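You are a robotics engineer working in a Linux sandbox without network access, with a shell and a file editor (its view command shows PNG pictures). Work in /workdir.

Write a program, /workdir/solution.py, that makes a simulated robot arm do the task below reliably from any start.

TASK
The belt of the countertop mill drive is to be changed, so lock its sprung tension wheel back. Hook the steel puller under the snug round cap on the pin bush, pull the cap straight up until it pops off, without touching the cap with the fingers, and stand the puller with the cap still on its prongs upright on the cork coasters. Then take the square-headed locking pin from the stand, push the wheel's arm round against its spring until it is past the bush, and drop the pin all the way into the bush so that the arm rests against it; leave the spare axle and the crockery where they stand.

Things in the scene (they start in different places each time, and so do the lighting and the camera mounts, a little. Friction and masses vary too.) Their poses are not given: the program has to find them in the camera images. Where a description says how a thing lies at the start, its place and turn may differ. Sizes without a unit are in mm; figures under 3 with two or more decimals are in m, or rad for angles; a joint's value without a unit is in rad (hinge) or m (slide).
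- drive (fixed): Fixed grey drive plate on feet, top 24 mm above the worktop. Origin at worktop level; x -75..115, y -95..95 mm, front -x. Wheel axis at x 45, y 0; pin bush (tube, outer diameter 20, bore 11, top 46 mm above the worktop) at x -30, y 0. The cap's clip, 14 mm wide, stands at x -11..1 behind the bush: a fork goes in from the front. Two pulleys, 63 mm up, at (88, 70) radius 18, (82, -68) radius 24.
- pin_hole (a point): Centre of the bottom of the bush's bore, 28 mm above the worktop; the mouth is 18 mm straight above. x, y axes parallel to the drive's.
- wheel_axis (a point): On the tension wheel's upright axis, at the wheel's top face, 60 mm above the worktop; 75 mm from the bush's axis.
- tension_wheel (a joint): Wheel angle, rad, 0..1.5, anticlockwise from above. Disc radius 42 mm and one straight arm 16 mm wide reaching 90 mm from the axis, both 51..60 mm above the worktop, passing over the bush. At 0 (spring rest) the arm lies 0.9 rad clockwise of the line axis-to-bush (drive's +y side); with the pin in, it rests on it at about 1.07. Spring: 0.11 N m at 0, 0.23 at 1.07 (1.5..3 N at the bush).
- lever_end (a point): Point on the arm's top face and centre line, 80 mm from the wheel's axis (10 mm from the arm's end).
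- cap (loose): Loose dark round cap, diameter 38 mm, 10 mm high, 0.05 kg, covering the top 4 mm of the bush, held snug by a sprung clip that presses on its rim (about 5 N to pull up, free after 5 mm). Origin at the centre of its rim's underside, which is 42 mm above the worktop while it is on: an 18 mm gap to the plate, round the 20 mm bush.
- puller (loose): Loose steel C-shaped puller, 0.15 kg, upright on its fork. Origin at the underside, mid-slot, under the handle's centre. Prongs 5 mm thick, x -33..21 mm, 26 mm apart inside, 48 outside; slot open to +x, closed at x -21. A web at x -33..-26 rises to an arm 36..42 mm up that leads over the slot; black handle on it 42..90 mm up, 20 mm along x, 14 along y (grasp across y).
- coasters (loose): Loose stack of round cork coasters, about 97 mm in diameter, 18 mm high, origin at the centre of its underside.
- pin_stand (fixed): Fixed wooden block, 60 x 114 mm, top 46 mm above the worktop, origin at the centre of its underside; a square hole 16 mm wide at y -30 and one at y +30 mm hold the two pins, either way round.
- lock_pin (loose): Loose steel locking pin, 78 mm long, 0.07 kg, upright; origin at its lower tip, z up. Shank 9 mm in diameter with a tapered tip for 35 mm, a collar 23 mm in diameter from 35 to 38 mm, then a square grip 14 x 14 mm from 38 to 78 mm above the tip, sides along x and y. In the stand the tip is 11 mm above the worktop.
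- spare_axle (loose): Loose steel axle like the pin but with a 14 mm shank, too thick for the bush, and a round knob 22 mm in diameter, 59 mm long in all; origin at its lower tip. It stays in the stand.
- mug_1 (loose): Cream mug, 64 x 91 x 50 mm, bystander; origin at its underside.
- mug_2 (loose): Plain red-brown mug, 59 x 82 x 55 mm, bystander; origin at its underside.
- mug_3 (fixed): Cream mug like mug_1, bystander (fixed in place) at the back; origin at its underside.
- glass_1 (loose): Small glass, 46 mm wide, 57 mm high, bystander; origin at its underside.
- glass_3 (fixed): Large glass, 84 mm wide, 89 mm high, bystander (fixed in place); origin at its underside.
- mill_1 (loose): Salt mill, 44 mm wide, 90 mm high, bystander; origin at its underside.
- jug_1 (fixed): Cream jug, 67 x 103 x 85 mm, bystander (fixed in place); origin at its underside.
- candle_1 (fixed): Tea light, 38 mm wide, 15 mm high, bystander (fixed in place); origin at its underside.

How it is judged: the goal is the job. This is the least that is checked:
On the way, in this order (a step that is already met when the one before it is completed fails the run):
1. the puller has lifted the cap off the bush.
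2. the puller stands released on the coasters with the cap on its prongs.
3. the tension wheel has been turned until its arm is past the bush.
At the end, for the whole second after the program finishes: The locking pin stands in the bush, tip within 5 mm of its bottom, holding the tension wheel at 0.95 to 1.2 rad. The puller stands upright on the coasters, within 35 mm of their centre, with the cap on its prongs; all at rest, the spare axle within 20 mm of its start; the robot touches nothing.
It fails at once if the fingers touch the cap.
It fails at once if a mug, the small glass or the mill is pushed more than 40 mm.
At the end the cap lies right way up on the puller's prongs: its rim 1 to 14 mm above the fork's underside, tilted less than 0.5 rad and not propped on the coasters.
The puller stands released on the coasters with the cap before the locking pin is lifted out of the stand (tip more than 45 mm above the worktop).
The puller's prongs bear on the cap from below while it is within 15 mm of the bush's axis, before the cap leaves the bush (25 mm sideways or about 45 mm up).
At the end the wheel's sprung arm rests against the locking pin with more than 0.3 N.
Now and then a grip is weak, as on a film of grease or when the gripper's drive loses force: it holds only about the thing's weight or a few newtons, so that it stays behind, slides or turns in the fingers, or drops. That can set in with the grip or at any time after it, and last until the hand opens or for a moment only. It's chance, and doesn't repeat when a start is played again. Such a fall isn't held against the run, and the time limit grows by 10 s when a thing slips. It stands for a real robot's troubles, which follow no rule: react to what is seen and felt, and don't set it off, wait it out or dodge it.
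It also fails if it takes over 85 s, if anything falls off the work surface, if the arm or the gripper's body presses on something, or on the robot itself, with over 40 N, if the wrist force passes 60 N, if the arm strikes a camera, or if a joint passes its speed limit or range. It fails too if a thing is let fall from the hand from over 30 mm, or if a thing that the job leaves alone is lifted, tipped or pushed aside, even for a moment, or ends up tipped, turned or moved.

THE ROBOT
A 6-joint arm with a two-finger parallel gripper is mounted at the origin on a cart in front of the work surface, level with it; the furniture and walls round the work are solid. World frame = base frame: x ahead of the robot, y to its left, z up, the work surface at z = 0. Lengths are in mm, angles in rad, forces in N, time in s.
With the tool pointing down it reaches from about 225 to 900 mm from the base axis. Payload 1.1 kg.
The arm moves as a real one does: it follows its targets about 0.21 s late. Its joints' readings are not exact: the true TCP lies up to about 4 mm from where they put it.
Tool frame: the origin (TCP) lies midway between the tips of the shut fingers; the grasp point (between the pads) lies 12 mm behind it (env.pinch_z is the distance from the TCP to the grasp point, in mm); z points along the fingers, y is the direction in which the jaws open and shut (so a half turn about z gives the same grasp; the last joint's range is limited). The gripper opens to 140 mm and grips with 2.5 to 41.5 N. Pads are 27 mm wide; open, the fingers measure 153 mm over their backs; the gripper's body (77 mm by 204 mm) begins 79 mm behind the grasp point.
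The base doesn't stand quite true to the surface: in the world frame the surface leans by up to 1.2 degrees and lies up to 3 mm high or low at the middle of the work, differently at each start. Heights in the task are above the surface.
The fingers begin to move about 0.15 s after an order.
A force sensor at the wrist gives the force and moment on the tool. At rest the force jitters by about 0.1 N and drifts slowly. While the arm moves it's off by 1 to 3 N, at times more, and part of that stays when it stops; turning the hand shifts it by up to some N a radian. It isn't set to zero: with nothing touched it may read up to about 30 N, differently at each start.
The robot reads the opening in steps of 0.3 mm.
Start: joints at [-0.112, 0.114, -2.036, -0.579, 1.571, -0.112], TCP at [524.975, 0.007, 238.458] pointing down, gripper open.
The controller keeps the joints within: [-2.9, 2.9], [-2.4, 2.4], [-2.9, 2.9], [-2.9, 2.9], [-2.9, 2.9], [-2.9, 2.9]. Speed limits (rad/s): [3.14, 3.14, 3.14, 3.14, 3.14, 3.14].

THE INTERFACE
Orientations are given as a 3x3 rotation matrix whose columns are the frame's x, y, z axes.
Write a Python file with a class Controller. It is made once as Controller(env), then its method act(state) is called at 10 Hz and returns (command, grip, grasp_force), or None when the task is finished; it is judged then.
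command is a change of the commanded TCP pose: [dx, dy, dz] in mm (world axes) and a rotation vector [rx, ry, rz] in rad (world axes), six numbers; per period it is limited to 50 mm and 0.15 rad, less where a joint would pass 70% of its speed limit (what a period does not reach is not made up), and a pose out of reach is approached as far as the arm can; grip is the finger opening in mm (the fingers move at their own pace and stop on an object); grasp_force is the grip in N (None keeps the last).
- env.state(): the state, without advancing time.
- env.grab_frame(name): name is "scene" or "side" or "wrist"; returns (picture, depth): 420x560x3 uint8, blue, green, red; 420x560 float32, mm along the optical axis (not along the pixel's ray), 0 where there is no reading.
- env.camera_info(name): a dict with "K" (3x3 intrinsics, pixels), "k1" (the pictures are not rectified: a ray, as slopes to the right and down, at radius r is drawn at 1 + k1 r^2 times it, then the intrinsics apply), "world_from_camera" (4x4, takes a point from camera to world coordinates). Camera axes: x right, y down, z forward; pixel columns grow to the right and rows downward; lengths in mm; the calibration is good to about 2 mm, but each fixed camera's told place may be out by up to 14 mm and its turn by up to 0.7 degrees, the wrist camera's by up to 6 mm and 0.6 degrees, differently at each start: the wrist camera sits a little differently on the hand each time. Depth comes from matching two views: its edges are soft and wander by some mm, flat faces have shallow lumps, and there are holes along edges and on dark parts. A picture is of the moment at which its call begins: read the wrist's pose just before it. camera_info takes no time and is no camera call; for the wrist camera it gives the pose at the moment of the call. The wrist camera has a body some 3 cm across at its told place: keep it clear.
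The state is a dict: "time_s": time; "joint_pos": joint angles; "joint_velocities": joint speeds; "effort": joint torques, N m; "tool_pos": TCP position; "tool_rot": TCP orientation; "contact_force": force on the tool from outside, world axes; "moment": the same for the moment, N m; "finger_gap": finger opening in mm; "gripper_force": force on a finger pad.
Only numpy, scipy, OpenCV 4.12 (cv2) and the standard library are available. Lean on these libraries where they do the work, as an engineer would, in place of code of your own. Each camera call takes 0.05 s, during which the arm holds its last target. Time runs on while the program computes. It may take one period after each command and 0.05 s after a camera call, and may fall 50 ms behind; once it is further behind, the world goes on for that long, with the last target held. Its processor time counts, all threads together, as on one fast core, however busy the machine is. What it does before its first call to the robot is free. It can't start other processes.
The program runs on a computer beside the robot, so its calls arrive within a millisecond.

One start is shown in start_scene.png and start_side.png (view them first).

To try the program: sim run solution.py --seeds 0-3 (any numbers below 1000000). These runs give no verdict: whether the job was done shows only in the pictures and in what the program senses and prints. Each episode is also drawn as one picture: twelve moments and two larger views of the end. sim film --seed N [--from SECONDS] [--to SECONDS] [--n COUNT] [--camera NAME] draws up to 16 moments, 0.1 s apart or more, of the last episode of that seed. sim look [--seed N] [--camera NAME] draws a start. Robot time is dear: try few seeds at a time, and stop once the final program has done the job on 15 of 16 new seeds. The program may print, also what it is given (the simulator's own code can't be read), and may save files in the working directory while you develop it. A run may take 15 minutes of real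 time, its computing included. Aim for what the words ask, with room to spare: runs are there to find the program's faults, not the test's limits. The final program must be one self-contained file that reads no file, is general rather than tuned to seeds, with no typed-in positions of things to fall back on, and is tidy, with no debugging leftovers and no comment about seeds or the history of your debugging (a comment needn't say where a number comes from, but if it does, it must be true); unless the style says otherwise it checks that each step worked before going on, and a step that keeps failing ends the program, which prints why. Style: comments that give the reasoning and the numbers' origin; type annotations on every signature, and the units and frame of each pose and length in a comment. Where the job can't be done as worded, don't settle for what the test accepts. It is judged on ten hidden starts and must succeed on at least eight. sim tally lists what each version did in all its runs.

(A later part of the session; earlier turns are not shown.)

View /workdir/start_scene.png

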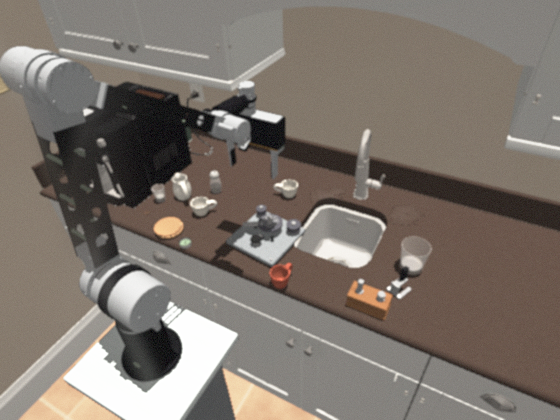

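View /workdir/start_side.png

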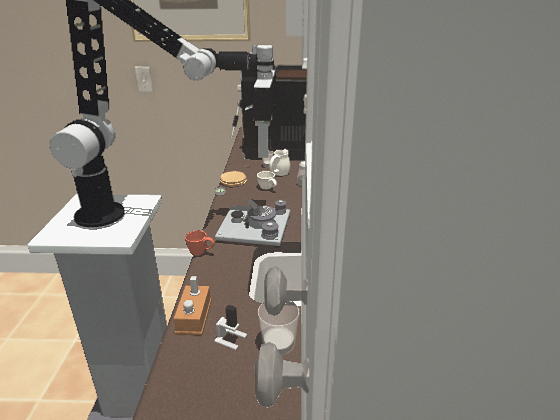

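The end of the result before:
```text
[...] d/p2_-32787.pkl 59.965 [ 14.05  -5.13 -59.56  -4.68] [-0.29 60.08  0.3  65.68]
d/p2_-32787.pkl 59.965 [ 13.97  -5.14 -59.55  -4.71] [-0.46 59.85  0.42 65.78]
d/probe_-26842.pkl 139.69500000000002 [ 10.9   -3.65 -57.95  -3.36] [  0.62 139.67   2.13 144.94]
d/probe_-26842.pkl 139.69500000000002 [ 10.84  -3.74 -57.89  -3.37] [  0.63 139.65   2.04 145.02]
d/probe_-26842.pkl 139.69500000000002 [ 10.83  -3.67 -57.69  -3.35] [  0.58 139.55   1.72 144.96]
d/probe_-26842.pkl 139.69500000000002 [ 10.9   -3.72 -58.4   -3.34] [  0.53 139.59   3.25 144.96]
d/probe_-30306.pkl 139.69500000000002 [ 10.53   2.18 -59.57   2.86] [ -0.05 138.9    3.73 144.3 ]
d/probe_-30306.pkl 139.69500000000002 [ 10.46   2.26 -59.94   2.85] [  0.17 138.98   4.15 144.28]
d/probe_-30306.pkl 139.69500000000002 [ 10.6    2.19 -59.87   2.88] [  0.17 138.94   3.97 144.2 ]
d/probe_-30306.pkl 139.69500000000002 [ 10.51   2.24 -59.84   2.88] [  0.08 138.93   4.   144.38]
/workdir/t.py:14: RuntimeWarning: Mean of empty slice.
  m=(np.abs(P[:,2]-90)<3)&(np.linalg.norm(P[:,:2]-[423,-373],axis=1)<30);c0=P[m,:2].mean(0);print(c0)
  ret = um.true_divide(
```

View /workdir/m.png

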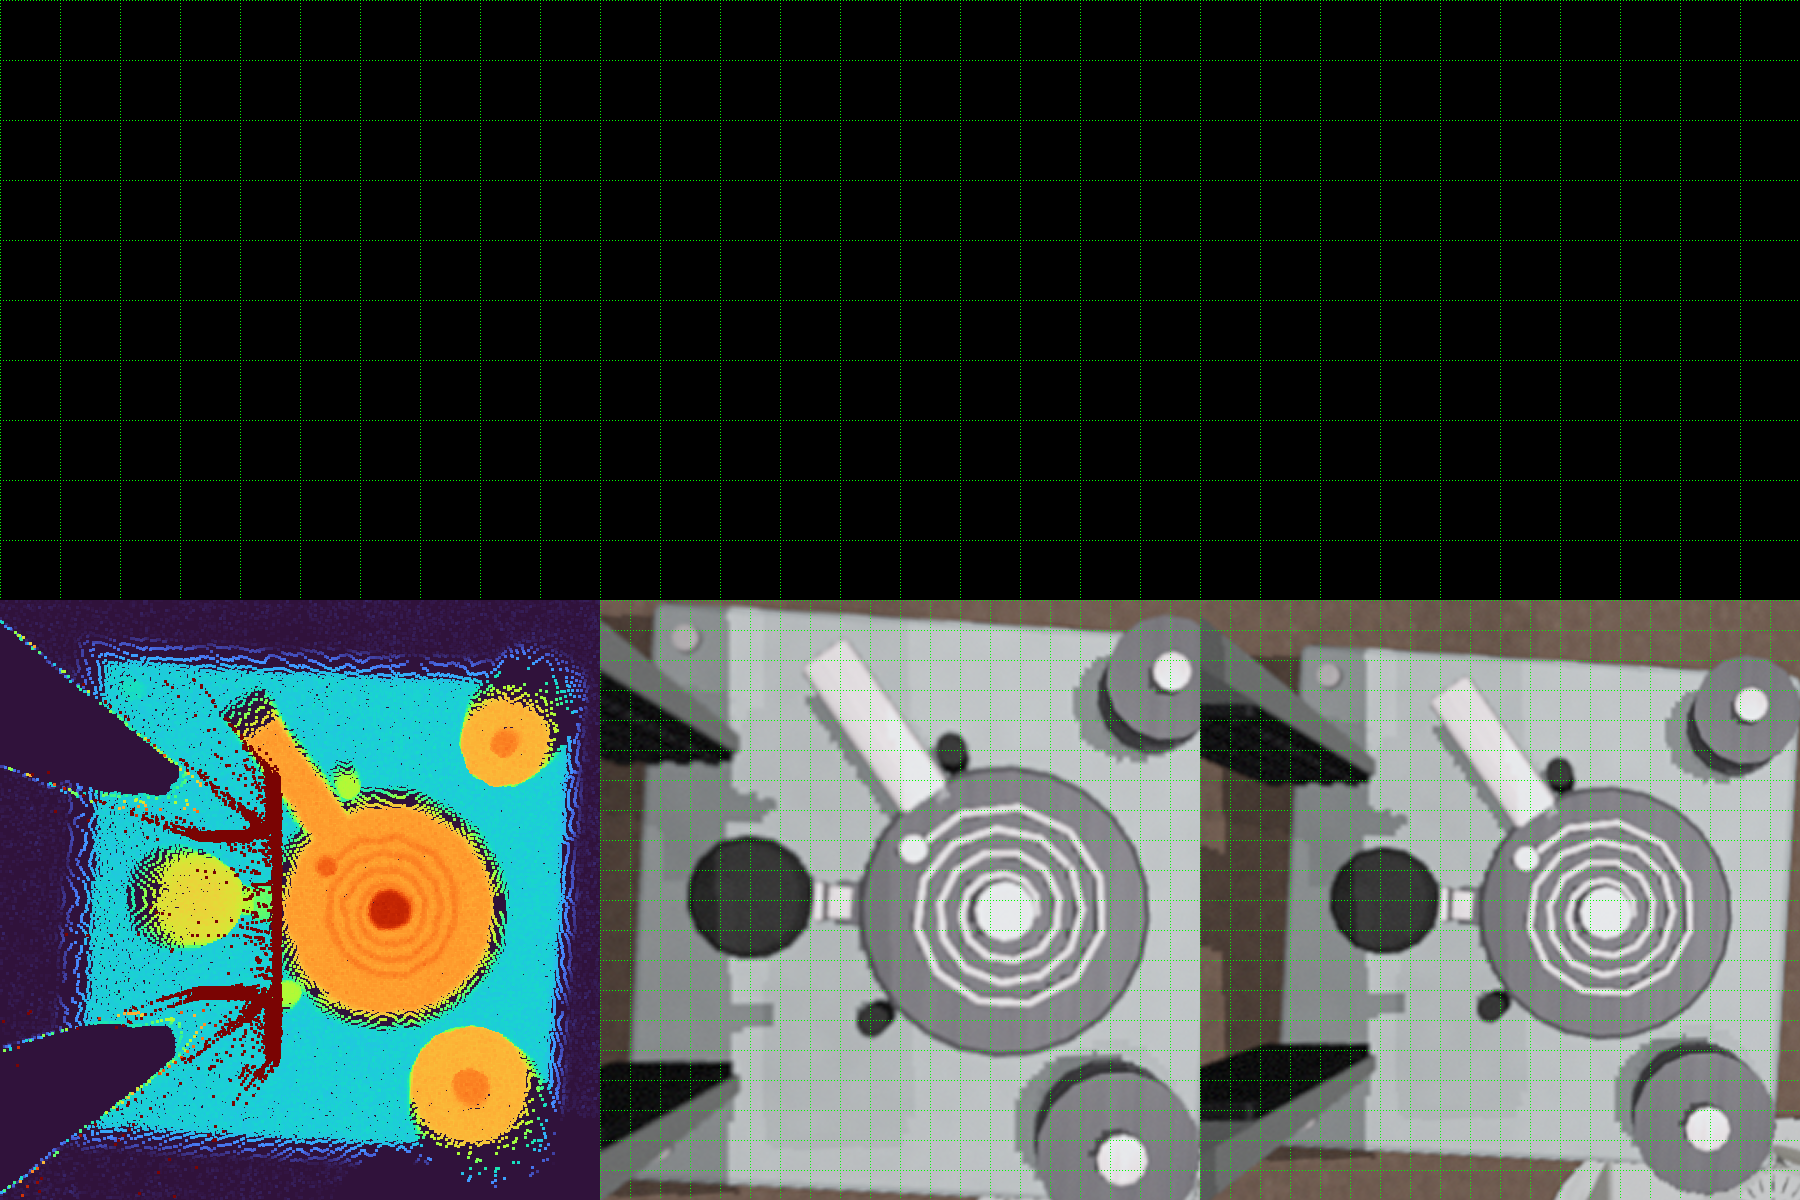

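```bash
cd /workdir; cat > a_perc.py <<'E'
"""Lock the mill drive's tension wheel back: pull the cap off the bush, park it, set the pin.

Everything is located with the wrist camera, by fitting box-and-cylinder models to its depth and
colour edges. A held thing and its target are measured in the same picture, so the errors of the
camera mount and of the joint readings cancel where the clearances are tight.

Conventions: lengths in mm, angles in rad, forces in N, times in s. A pose is a 4x4 matrix that
takes points from a thing's own frame (as the task describes it) to the world frame, unless a
comment names another frame. "Height" is measured from the worktop, "z" in the frame named.
"""
from __future__ import annotations

from collections.abc import Callable, Generator, Sequence
from dataclasses import dataclass
from itertools import product
from typing import Any

import cv2
import numpy as np
from scipy import ndimage, optimize
from scipy.spatial import KDTree
from scipy.spatial.transform import Rotation

cv2.setNumThreads(1)  # all threads' time is charged, so more threads gain nothing

Array = np.ndarray
Vector = Sequence[float] | Array


# ---------------------------------------------------------------------------------- geometry

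def frame(x: float = 0.0, y: float = 0.0, z: float = 0.0, yaw: float = 0.0) -> Array:
    """A pose shifted by x, y, z (mm) and turned about z (rad) in its parent's frame."""
    c, s = np.cos(yaw), np.sin(yaw)
    return np.array([[c, -s, 0, x], [s, c, 0, y], [0, 0, 1, z], [0, 0, 0, 1.0]])


def turn(rotvec: Vector, shift: Vector = (0.0, 0.0, 0.0)) -> Array:
    """A pose from a rotation vector (rad) and a shift (mm), both in its parent's frame."""
    pose = frame(*shift)
    pose[:3, :3] = cv2.Rodrigues(np.asarray(rotvec, float))[0]
    return pose


def inv(pose: Array) -> Array:
    """The parent's pose in the child's frame."""
    return np.linalg.inv(pose)


def apply(pose: Array, points: Array) -> Array:
    """Points (..., 3; mm) taken from the pose's own frame to its parent's."""
    return points @ pose[:3, :3].T + pose[:3, 3]


def yaw_of(pose: Array) -> float:
    """The pose's turn about its parent's z (rad), with any tilt split off."""
    return float(np.arctan2(pose[1, 0] - pose[0, 1], pose[0, 0] + pose[1, 1]))


def tilt_of(pose: Array) -> float:
    """The angle (rad) between the pose's z and its parent's."""
    return float(np.arccos(np.clip(pose[2, 2], -1, 1)))


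def wrap(angle: float) -> float:
    """The same angle within -pi..pi."""
    return (angle + np.pi) % (2 * np.pi) - np.pi


def grid(*axes: Vector) -> Array:
    """All combinations of the axes' values, one per row."""
    return np.stack(np.meshgrid(*axes, indexing="ij"), -1).reshape(-1, len(axes))


def thin(rows: Array, count: int) -> Array:
    """At most `count` of the rows, evenly spread."""
    return rows[np.linspace(0, len(rows) - 1, min(count, len(rows))).astype(int)]


# ------------------------------------------------------------------------------------ models

@dataclass
class Part:
    """A box along the axes, or a cylinder along z; mm, in the frame of its shape."""
    centre: Array
    half: Array
    round: bool


def box(x0: float, x1: float, y0: float, y1: float, z0: float, z1: float) -> Part:
    """A box between the given bounds (mm)."""
    low, high = np.array([x0, y0, z0], float), np.array([x1, y1, z1], float)
    return Part((low + high) / 2, np.abs(high - low) / 2, False)


def disc(x: float, y: float, radius: float, z0: float, z1: float) -> Part:
    """An upright cylinder on the axis x, y (mm)."""
    return Part(np.array([x, y, (z0 + z1) / 2]), np.array([radius, radius, (z1 - z0) / 2]), True)


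class Shape:
    """A rigid union of parts, with samples of its faces and edges; mm, in its own frame."""

    def __init__(self, *parts: Part, step: float = 2.5) -> None:
        self.parts = parts
        centres, halves = np.array([p.centre for p in parts]), np.array([p.half for p in parts])
        self.low, self.high = (centres - halves).min(0), (centres + halves).max(0)
        faces = np.vstack([self._faces(part, step) for part in parts])
        edges = np.vstack([self._edges(part, step) for part in parts])
        # Where two parts join nothing can be seen: keep what has free space just outside it.
        self.faces = faces[self.distance(faces[:, :3] + faces[:, 3:]) > 0.9]  # point, normal
        self.edges = edges[self.distance(edges[:, :3] + edges[:, 6:]) > 0.9, :6]  # point, tangent

    def distance(self, points: Array) -> Array:
        """Signed distance (mm) of points (..., 3) from the surface, negative inside."""
        nearest = np.inf
        for part in self.parts:
            x, y, z = (np.abs(points[..., k] - part.centre[k]) for k in range(3))
            if part.round:
                over = [np.hypot(x, y) - part.half[0], z - part.half[2]]
            else:
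                over = [x - part.half[0], y - part.half[1], z - part.half[2]]
            outside = np.sqrt(sum(np.maximum(o, 0) ** 2 for o in over))
            nearest = np.minimum(nearest, outside + np.minimum(np.maximum.reduce(over), 0))
        return nearest

    def top(self, xy: Array) -> Array:
        """The z (mm) of the shape seen from above at points (n, 2); -inf beside it."""
        top = np.full(len(xy), -np.inf)
        for part in self.parts:
            off = np.abs(xy - part.centre[:2]) / part.half[:2]
            inside = (np.hypot(*off.T) if part.round else off.max(1)) <= 1
            top[inside] = np.maximum(top[inside], part.centre[2] + part.half[2])
        return top

    @staticmethod
    def _span(half: float, step: float) -> Array:
        """Places along a side, kept 1.5 mm from its ends, where the depth is blurred."""
        reach = max(half - 1.5, 0.0)
        return np.linspace(-reach, reach, int(2 * reach / step) + 1)

    @staticmethod
    def _ring(radius: float, step: float) -> Array:
        """Unit vectors round z, about `step` apart at the radius."""
        angle = np.linspace(0, 2 * np.pi, int(2 * np.pi * radius / step), endpoint=False)
        return np.c_[np.cos(angle), np.sin(angle), 0 * angle]

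    def _faces(self, part: Part, step: float) -> Array:
        """Rows of point and outward normal."""
        spans, rows = [self._span(h, step) for h in part.half], []
        for axis, sign in product([2] if part.round else range(3), (-1, 1)):
            points = grid(*spans[:axis], [sign * part.half[axis]], *spans[axis + 1:])
            if part.round:
                points = points[np.hypot(*points[:, :2].T) < part.half[0] - 1.5]
            rows.append(np.c_[points + part.centre, 0 * points + sign * np.eye(3)[axis]])
        if part.round:
            ring = self._ring(part.half[0], step)
            rows += [np.c_[part.centre + ring * part.half[0] + (0, 0, z), ring] for z in spans[2]]
        return np.vstack(rows)

    def _edges(self, part: Part, step: float) -> Array:
        """Rows of point, tangent and outward direction."""
        rows = []
        if part.round:
            ring = self._ring(part.half[0], step)
            for sign in (-1, 1):
                out = ring + (0, 0, sign)
                rows.append(np.c_[part.centre + out * part.half, np.cross((0, 0, 1), ring),
                                  out / np.sqrt(2)])
            return np.vstack(rows)
        for axis, signs in product(range(3), product((-1.0, 1.0), repeat=2)):
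            out, along = np.insert(signs, axis, 0), np.eye(3)[axis]
            points = part.centre + out * part.half + np.outer(self._span(part.half[axis], step), along)
            rows.append(np.c_[points, 0 * points + along, 0 * points + out / np.sqrt(2)])
        return np.vstack(rows)


# Sizes are the task's, except those marked "seen", which were read from wrist pictures.
PLATE_TOP, BUSH_TOP, BORE_BOTTOM = 24.0, 46.0, 28.0  # z in the drive's frame
BUSH_X, WHEEL_X = -30.0, 45.0  # axes in the drive's frame, both at y 0
CAP_SEAT = frame(BUSH_X, 0, 42)  # the cap on the bush, in the drive's frame
ARM_REST, ARM_HALF_WIDTH = 0.9, 8.0  # rad clockwise of the line axis-to-bush; mm
PRONG_TOP, HANDLE_TOP = 5.0, 90.0  # z in the puller's frame
COASTERS_TOP, STAND_TOP = 18.0, 46.0  # heights
PIN_LENGTH, SHANK_RADIUS = 78.0, 4.5
PIN_SEAT = frame(0, -30, 11)  # in the stand's frame, whose y is taken to point at the axle

PLATE = box(-75, 115, -95, 95, PLATE_TOP - 8, PLATE_TOP)
DRIVE = Shape(PLATE, disc(WHEEL_X, 0, 42, 51, 60), disc(88, 70, 18, 51, 63),
              disc(82, -68, 24, 51, 63), step=5)
BUSH = Shape(disc(0, 0, 10, PLATE_TOP, BUSH_TOP), step=1.5)  # origin on its axis, at the worktop
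ARM = Shape(box(44, 90, -ARM_HALF_WIDTH, ARM_HALF_WIDTH, 51, 60))  # origin on the wheel's axis
CAP = Shape(disc(0, 0, 19, 0, 10))
PULLER = Shape(box(-33, 21, 13, 24, 0, 5), box(-33, 21, -24, -13, 0, 5),
               box(-33, -21, -13, 13, 0, 5),
               box(-33, -26, -12, 12, 5, 42), box(-33, 12, -10, 10, 36, 42),  # widths and 12: seen
               box(-10, 10, -7, 7, 42, HANDLE_TOP))
COASTERS = Shape(disc(0, 0, 48.5, 0, COASTERS_TOP), step=5)
PIN = Shape(disc(0, 0, 2.5, 0, 4), disc(0, 0, SHANK_RADIUS, 4, 35), disc(0, 0, 11.5, 35, 38),
            box(-7, 7, -7, 7, 38, PIN_LENGTH), step=1.5)
STAND = Shape(box(-30, 30, -57, 57, 0, STAND_TOP), step=5)
FULL_STAND = Shape(*STAND.parts, box(-7, 7, -37, -23, 46, 89), disc(0, 30, 11, 46, 70), step=5)

# The hand, in the tool frame: pads 27 wide; 55 long and 3 proud of the fingers (seen).
PAD_FRONT, PAD_ROOT, PAD_THICKNESS = 13.5, -55.0, 3.0
DOWN = turn((np.pi, 0, 0))  # the tool pointing down, in a level frame with the same x


# -------------------------------------------------------------------------------- perception

class Camera:
    """The wrist camera: its lens, and the error of its told place on the hand."""

    def __init__(self, info: dict[str, Any]) -> None:
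        self.matrix, self.k1 = np.asarray(info["K"], float), float(info["k1"])
        pixels = grid(np.arange(420.0), np.arange(560.0))[:, None, ::-1].copy()
        slopes = cv2.undistortPoints(pixels, self.matrix, np.array([self.k1, 0, 0, 0]))
        self.rays = np.dstack([slopes.reshape(420, 560, 2), np.ones((420, 560))]).astype(np.float32)
        self.shift = np.zeros(3)  # mm, tool frame: true place less told place

    def project(self, points: Array) -> Array:
        """Pixels (column, row) of points (n, 3; mm, camera frame)."""
        slopes = points[:, :2] / np.maximum(points[:, 2:], 1.0)
        slopes = slopes * (1 + self.k1 * np.minimum((slopes ** 2).sum(1, keepdims=True), 2.0))
        return slopes * self.matrix.diagonal()[:2] + self.matrix[:2, 2]

    def calibrate(self, view: View) -> None:
        """Correct the told place (out by up to 6 mm) by where the open fingers appear."""
        points = apply(inv(view.tool), view.cloud[view.depth > 0])
        x, y, z = points[(np.abs(points[:, 2] + 40) < 30) & (np.abs(points[:, 0]) < 25)].T
        beside_pad, found = (z > -45) & (z < -15), []
        for side in (-1, 1):
            face = np.median(y[beside_pad & (np.abs(x) < 6) & (np.abs(side * y - view.gap / 2) < 12)])
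            behind = side * (y - face)  # mm into the finger from the pad's face
            front = np.median(x[beside_pad & (np.abs(behind - 4) < 1.5)])
            on_step = (np.abs(behind - PAD_THICKNESS / 2) < 0.6) & (np.abs(x - front + 12) < 9)
            found.append((front, face, np.median(z[on_step & (np.abs(z - PAD_ROOT) < 10)])))
        error = np.nan_to_num(np.mean(found, 0) - (PAD_FRONT, 0, PAD_ROOT))
        self.shift -= np.clip(error, -8, 8)


class View:
    """One wrist picture with its depth, placed in the world (mm)."""

    def __init__(self, camera: Camera, shot: dict[str, Any]) -> None:
        self.camera, self.tool, self.gap = camera, shot["tool"], shot["gap"]
        self.depth = shot["depth"]
        self.pose = frame(*self.tool[:3, :3] @ camera.shift) @ shot["told_pose"]
        self.cloud = cv2.transform(camera.rays * self.depth[..., None], self.pose[:3])
        # The root of the brightness makes an edge in a shadow nearly as strong as in the light.
        self.picture = cv2.GaussianBlur(np.sqrt(shot["picture"].astype(np.float32)), (0, 0), 0.7)
        square = np.ones((3, 3), np.uint8)
        self.nearest = cv2.erode(np.where(self.depth > 0, self.depth, np.float32(1e4)), square)
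        # Pixels on a jump in depth float between two surfaces, and the hand's are not the scene.
        x, y, z = cv2.split(cv2.transform(self.cloud, inv(self.tool)[:3]))
        hand = (z < -80) | ((z < 3) & (np.abs(x) < PAD_FRONT + 3) & (np.abs(y) > self.gap / 2 - 1))
        jump = cv2.dilate(self.depth, square) - self.nearest > 14
        self.valid = (self.depth > 0) & ~hand & ~jump
        self.points = self.cloud[self.valid]
        self.plane = self._worktop()  # the worktop's z as a, b, c in a x + b y + c

    def _worktop(self) -> Array:
        """Fit the commonest level near z 0; the lean and the errors keep it within 20 mm."""
        points = thin(self.points[::7][np.abs(self.points[::7, 2]) < 20], 4000).astype(float)
        if len(points) < 50:
            return np.zeros(3)
        design = np.c_[points[:, :2], np.ones(len(points))]
        plane = np.array([0, 0, np.median(points[:, 2])])
        for band in (8, 6, 4, 3, 2, 1.5):
            near = np.abs(design @ plane - points[:, 2]) < band
            plane = np.linalg.lstsq(design[near], points[near, 2], rcond=None)[0]
        return plane

    def heights(self, points: Array) -> Array:
        """Heights (mm) of world points above the worktop."""
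        return points[..., 2] - points[..., :2] @ self.plane[:2] - self.plane[2]

    def standing(self, xy: Vector, yaw: float, height: float = 0.0) -> Array:
        """The pose of a thing that stands square to the worktop at world x, y."""
        a, b, c = self.plane
        return turn((b, -a, 0), (xy[0], xy[1], a * xy[0] + b * xy[1] + c)) @ frame(0, 0, height, yaw)

    def _read(self, image: Array, points: Array) -> Array:
        """An image's values where points (camera frame) are drawn; 0 outside the picture."""
        column, row = self.camera.project(points).T
        return ndimage.map_coordinates(image, [row, column], order=0)

    def match(self, shape: Shape, pose: Array) -> float:
        """How surely (0..1) the shape is there: face samples confirmed against seen through."""
        to_camera = inv(self.pose) @ pose
        points = apply(to_camera, shape.faces[:, :3])
        normals = shape.faces[:, 3:] @ to_camera[:3, :3].T
        points = points[(normals * points).sum(1) < -0.2 * np.linalg.norm(points, axis=1)]
        depth = self._read(self.depth, points)
        beyond = (depth - points[:, 2])[depth > 0]
        confirmed = np.count_nonzero(np.abs(beyond) < 3)
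        # The last term keeps a shape that is all but hidden from counting as found.
        return confirmed / (confirmed + np.count_nonzero(beyond >= 3) + 0.03 * len(points) + 1)

    def _edge_matches(self, shape: Shape, pose: Array, reach: float) -> tuple[Array, Array, Array]:
        """Visible edge samples (shape frame), their normals in the picture, and the pixels of
        the colour edges found along those normals within `reach` pixels."""
        to_camera = inv(self.pose) @ pose
        seen = apply(to_camera, shape.edges[:, :3])
        edges = thin(shape.edges[self._read(self.nearest, seen) > seen[:, 2] - 7], 400)
        sight = inv(to_camera)[:3, 3] - edges[:, :3]
        sight /= np.linalg.norm(sight, axis=1, keepdims=True)
        probes = edges[:, None, :3] + sight[:, None] * np.array([2, 4, 8, 14, 24, 40])[:, None]
        edges = edges[shape.distance(probes).min(1) > 0.05]  # not hidden by the shape itself
        if not len(edges):
            return np.zeros((0, 3)), np.zeros((0, 2)), np.zeros((0, 2))
        pixels = self.camera.project(apply(to_camera, edges[:, :3]))
        along = self.camera.project(apply(to_camera, edges[:, :3] + edges[:, 3:])) - pixels
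        along /= np.linalg.norm(along, axis=1, keepdims=True) + 1e-9
        normals = along[:, ::-1] * (1, -1)
        offsets = np.arange(-reach, reach + 0.1, 0.25)
        line = (pixels[:, None] + normals[:, None] * offsets[:, None]).astype(np.float32)
        profile = cv2.remap(self.picture, line, None, cv2.INTER_CUBIC, borderMode=cv2.BORDER_REPLICATE)
        slope = np.linalg.norm(ndimage.gaussian_filter1d(profile, 1.5, axis=1, order=1), axis=2) * 4
        peaks = (slope == ndimage.maximum_filter1d(slope, 3, axis=1)) & (slope > 0.25)
        peaks[:, :3] = peaks[:, -3:] = False
        best = np.argmax(peaks * np.sqrt(slope) * np.exp(-2 * (offsets / reach) ** 2), axis=1)
        found = peaks.any(1)
        return edges[found, :3], normals[found], line[np.arange(len(line)), best][found]

    def fit(self, shape: Shape, guess: Array, doubt: Vector, floor: float = 2.5) -> Array:
        """Refine a pose on the depth, then on the colour edges too, which are the sharper.

        `doubt` is the guess's spread along (mm) and about (rad) the shape's own x, y, z, zero for
        what is known. Points below the height `floor` belong to what the thing stands on.
        """
        doubt = np.asarray(doubt, float)
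        free = doubt > 0
        centre = apply(guess, (shape.low + shape.high) / 2).astype(np.float32)
        radius = np.linalg.norm(shape.high - shape.low) / 2 + 12
        points = self.points[np.abs(self.points[:, 0] - centre[0]) < radius]
        points = points[(np.linalg.norm(points - centre, axis=1) < radius) & (self.heights(points) > floor)]
        points = thin(points, 5000).astype(float)

        def posed(change: Array) -> Array:
            full = np.zeros(6)
            full[free] = change * doubt[free]
            return guess @ turn(full[3:], full[:3])

        def robust(errors: Array) -> Array:
            # Cauchy loss. Neighbours share their errors, so a set counts as 60 readings at most.
            return np.sign(errors) * np.sqrt(np.log1p(errors ** 2) * 60 / max(len(errors), 60))

        def residuals(change: Array, near: Array, spread: float, edges: tuple[Array, ...]) -> Array:
            pose = posed(change)
            terms = [change, robust(shape.distance(apply(inv(pose), near)) / spread)]
            if edges:
                samples, normals, pixels = edges
                drawn = self.camera.project(apply(inv(self.pose) @ pose, samples))
                terms.append(robust(((drawn - pixels) * normals).sum(1) / 0.7))
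            return np.concatenate(terms)

        change = np.zeros(free.sum())
        for band, spread, reach in ((9, 3, 0), (4, 1.5, 4), (2.5, 1, 2.5)):  # mm, mm, pixels
            pose = posed(change)
            near = thin(points[np.abs(shape.distance(apply(inv(pose), points))) < band], 500)
            edges = self._edge_matches(shape, pose, reach) if reach else ()
            change = optimize.least_squares(residuals, change, args=(near, spread, edges),
                                            ftol=2e-3, max_nfev=10).x
        return posed(change)


class HeightMap:
    """Heights above the worktop on a grid of world x, y, gathered from the survey's views."""
    CELL = 2.0  # mm
    CORNER = np.array([200.0, -750.0])  # mm, world: the grid covers what the arm can reach
    SIZE = (350, 750)

    def __init__(self) -> None:
        self.heights = np.full(self.SIZE, -np.inf, np.float32)  # -inf where nothing was seen
        self.views: list[View] = []

    def add(self, view: View) -> None:
        """Enter a view; the highest point of a cell counts."""
        cells = ((view.points[:, :2] - self.CORNER) / self.CELL).astype(int)
        inside = ((cells >= 0) & (cells < self.SIZE)).all(1)
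        heights = view.heights(view.points[inside]).astype(np.float32)
        np.maximum.at(self.heights, tuple(cells[inside].T), heights)
        self.views.append(view)

    def read(self, layer: Array, xy: Array) -> Array:
        """A grid's values at world points (..., 2)."""
        cells = np.clip(((xy - self.CORNER) / self.CELL).astype(int), 0, np.array(self.SIZE) - 1)
        return layer[cells[..., 0], cells[..., 1]]

    def place(self, cells: Array) -> Array:
        """World x, y of the centres of cells (..., 2)."""
        return self.CORNER + (cells + 0.5) * self.CELL

    def brush(self, radius: float) -> Array:
        """A round kernel of the radius (mm)."""
        size = 2 * round(radius / self.CELL) + 1
        return cv2.getStructuringElement(cv2.MORPH_ELLIPSE, (size, size))

    def standing(self, xy: Vector, yaw: float, height: float = 0.0) -> Array:
        """As View.standing, by the view taken nearest to the place, which errs least there."""
        view = min(self.views, key=lambda v: np.linalg.norm(v.pose[:2, 3] - xy))
        return view.standing(xy, yaw, height)

    def find(self, shape: Shape, mark: Vector, radius: float) -> tuple[Array, float]:
        """The likeliest pose of a thing that stands on the worktop, and its misfit (0..1).

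        It is sought wherever there is a level patch like the one of `radius` on its top at
        `mark` (x, y in its own frame), by comparing its outline from above in every turn.
        """
        level = shape.top(np.array([mark], float))[0]
        brush = self.brush(radius).astype(np.float32)
        cover = cv2.filter2D((np.abs(self.heights - level) < 5).astype(np.float32), -1, brush / brush.sum())
        step = max(2.5, float((shape.high - shape.low)[:2].max()) / 30)
        samples = grid(*(np.arange(shape.low[k] - 6, shape.high[k] + 6, step) for k in range(2)))
        expected = np.maximum(shape.top(samples), 0)
        # Each level weighs by the root of its area, so that small tall features count.
        _, level_of, areas = np.unique(expected, return_inverse=True, return_counts=True)
        weights = areas[level_of] ** -0.5
        yaws = np.arange(0, 2 * np.pi, 0.1)
        turned = np.stack([(samples - mark) @ frame(yaw=yaw)[:2, :2].T for yaw in yaws])
        tried = []
        for _ in range(6):
            cell = np.array(np.unravel_index(np.argmax(cover), self.SIZE))
            cv2.circle(cover, (int(cell[1]), int(cell[0])), int(radius / self.CELL) + 8, 0, -1)
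            for xy in self.place(cell) + grid((-2.5, 0, 2.5), (-2.5, 0, 2.5)):
                seen = self.read(self.heights, xy + turned)
                errors = np.where(np.isfinite(seen), np.minimum(np.abs(seen - expected) / 10, 1), 0.5)
                misfits = errors @ weights / weights.sum()
                tried.append((misfits.min(), xy, yaws[misfits.argmin()]))
        misfit, xy, yaw = min(tried, key=lambda entry: entry[0])
        return self.standing(xy, yaw) @ frame(-mark[0], -mark[1]), float(misfit)
E
cat > viz.py <<'E'
import numpy as np, cv2
def overlay(v,items,half=55,sc=4,c=None):
    from numpy.linalg import inv
    im=cv2.resize((v.picture**2).clip(0,255).astype(np.uint8),None,fx=sc,fy=sc,interpolation=cv2.INTER_CUBIC)
    cc=None
    for sh,p in items:
        T=inv(v.pose)@p
        e,n,px=v._edge_matches(sh,p,2.5)
        q=v.camera.project(e@T[:3,:3].T+T[:3,3])
        if cc is None: cc=v.camera.project(((sh.low+sh.high)/2@T[:3,:3].T+T[:3,3])[None])[0]
        for a in q: cv2.circle(im,tuple(np.round((a+.5)*sc-.5).astype(int).tolist()),1,(0,0,255),-1)
    if c is not None: cc=np.array(c)
    cc=np.clip(cc,half,[560-half,420-half]).astype(int)
    return im[(cc[1]-half)*sc:(cc[1]+half)*sc,(cc[0]-half)*sc:(cc[0]+half)*sc]
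def sheet(ims,n=4):
    ims=[cv2.resize(i,(440,440),interpolation=cv2.INTER_AREA) for i in ims]
    while len(ims)%n: ims.append(0*ims[0])
    return np.vstack([np.hstack(ims[i:i+n]) for i in range(0,len(ims),n)])
E
cat > t.py <<'E'
import pickle,glob,time
from a_perc import *
from viz import *
np.set_printoptions(precision=2,suppress=True,linewidth=200)
def shot(f):
    W=np.eye(4);W[:3,:3]=f['st']['tool_rot'];W[:3,3]=f['st']['tool_pos']
    return dict(tool=W,gap=f['st']['finger_gap'],depth=f['d'],picture=f['im'],told_pose=f['ci']['world_from_camera'])
ims=[]
for fn in sorted(glob.glob('d/p*')):
    r=[f for f in pickle.load(open(fn,'rb')) if f['n']=='wrist']
    cam=Camera(r[0]['ci']);t=time.process_time();cam.calibrate(View(cam,shot(r[0])));print(fn,cam.shift,time.process_time()-t)
    hm=HeightMap();t=time.process_time()
    vs=[View(cam,shot(f)) for f in r];print(' view',(time.process_time()-t)/len(r));t=time.process_time()
    for v in vs[:3 if 'p2' in fn else 4]: hm.add(v)
    print(' add',time.process_time()-t)
    for name,sh,mark,rad in (('drive',DRIVE,(45,0),40),('puller',PULLER,(0,0),7),('coast',COASTERS,(0,0),47),('stand',FULL_STAND,(0,-30),7)):
        t=time.process_time();p,mis=hm.find(sh,mark,rad);print(' ',name,p[:3,3],round(yaw_of(p),2),round(mis,2),round(time.process_time()-t,3))
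        for v in vs[3:] if 'p2' in fn else []:
            if np.linalg.norm(v.tool[:2,3]-p[:2,3])<60 and name!='coast':
                t=time.process_time();g=v.standing(p[:2,3],yaw_of(p))
                if name=='stand': g=g@PIN_SEAT;sh=PIN
                q=v.fit(sh,g,(6,6,1.5,0,0,.2),48 if name=='stand' else 2.5)
                print('     fit',(inv(g)@q)[:3,3],round(yaw_of(inv(g)@q),3),round(v.match(sh,q),2),round(time.process_time()-t,3))
                ims.append(overlay(v,[(sh,q)],130 if name=='drive' else 50))
                if name=='drive':
                    c=v.fit(CAP,q@CAP_SEAT,(3,3,1,0,0,0),30);print('     cap',(inv(q)@c)[:3,3],v.match(CAP,c));ims.append(overlay(v,[(CAP,c)],40))
cv2.imwrite('m.png',sheet(ims))
E
OMP_NUM_THREADS=1 python3 t.py
```

View /workdir/m.png

```text
d/p2_-27016.pkl [ 0.36 -2.16  5.42] 0.023272376999999955
 view 0.009523285285714287
 add 0.03353940799999999
  drive [490.16 -23.27  -0.34] -0.08 0.31 0.089
     fit [-1.85 -2.85  0.07] 0.024 0.8 0.029
     cap [-31.09   0.11  40.88] 0.8647505288042802
  puller [ 423.   -371.     -0.94] 1.1 0.29 0.053
     fit [-1.98  2.31 -0.03] 0.103 0.82 0.023
  coast [ 437.  -539.    -2.8] -1.98 0.18 0.104
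  stand [454.39 223.56   1.02] -2.58 0.21 0.06
     fit [-1.69 -0.35  0.11] -0.105 0.85 0.023
d/p2_-30158.pkl [3.39 0.57 4.43] 0.027803551999999954
 view 0.015263214857142866
 add 0.03585243099999991
  drive [490.16 -18.76   0.6 ] -0.08 0.3 0.095
     fit [-0.36 -1.94 -0.17] 0.025 0.8 0.031
     cap [-30.74  -0.91  40.7 ] 0.8465545820506749
  puller [ 489.   -463.5     3.88] 0.9 0.3 0.064
     fit [-2.11  0.27 -0.15] -0.057 0.84 0.027
  coast [ 407.  -359.     3.5] 1.4 0.16 0.115
  stand [396.88 290.3   -1.56] -0.28 0.26 0.051
     fit [ 0.38 -0.98 -0.28] 0.094 0.93 0.025
d/p2_-32480.pkl [ 4.79 -1.93 -0.73] 0.01760697099999997
 view 0.013300866999999994
 add 0.034616770999999824
  drive [470.29 -18.43  -7.02] -0.28 0.3 0.102
     fit [-1.62 -0.77 -0.08] 0.011 0.82 0.028
     cap [-31.16  -0.62  41.  ] 0.8531921153280377
  puller [ 559.  -433.    -3.6] 1.8 0.27 0.071
     fit [-2.18  0.45 -0.  ] -0.088 0.84 0.025
  coast [375.   307.   -10.29] 2.5 0.19 0.113
  stand [ 437.73 -392.62   -4.79] -2.98 0.23 0.051
     fit [ 2.43 -0.81 -0.08] -0.081 0.86 0.023
d/p2_-32787.pkl [-0.35  5.08  4.72] 0.01642681899999987
 view 0.009313189285714276
 add 0.03681072299999988
  drive [516.3   83.57  -4.45] -0.28 0.27 0.108
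     fit [-2.46 -1.89 -0.08] 0.009 0.8 0.033
     cap [-29.48  -0.29  40.92] 0.8971365368071771
  puller [ 417.  -327.   -11.9] -1.48 0.25 0.063
     fit [ 0.08 -0.94  0.03] 0.023 0.83 0.024
  coast [ 443.   -503.    -15.97] 2.8 0.17 0.107
  stand [381.75 283.03  -1.42] 3.1 0.24 0.053
     fit [ 0.48 -1.5   0.22] 0.032 0.91 0.022
d/probe_-26842.pkl [2.69 3.66 2.68] 0.017713570999999817
 view 0.00800984175000008
 add 0.046435672999999955
  drive [534.02 -35.8   -3.68] 0.3 0.35 0.105
  puller [ 515.   -439.     -3.55] 1.9 0.25 0.059
  coast [ 419.  -373.    -1.4] 2.1 0.18 0.106
  stand [371.25 325.03  -0.44] 3.1 0.22 0.054
d/probe_-30306.pkl [ 3.07 -2.15  4.36] 0.015964118999999943
 view 0.00873726524999996
 add 0.04646028300000005
  drive [494.29 -26.43   0.5 ] -0.28 0.33 0.104
  puller [390.5  287.     4.86] 0.4 0.29 0.057
  coast [ 415.   -380.5    -4.02] -1.48 0.18 0.11
  stand [ 487.05 -505.03   -7.02] 2.5 0.27 0.054
```

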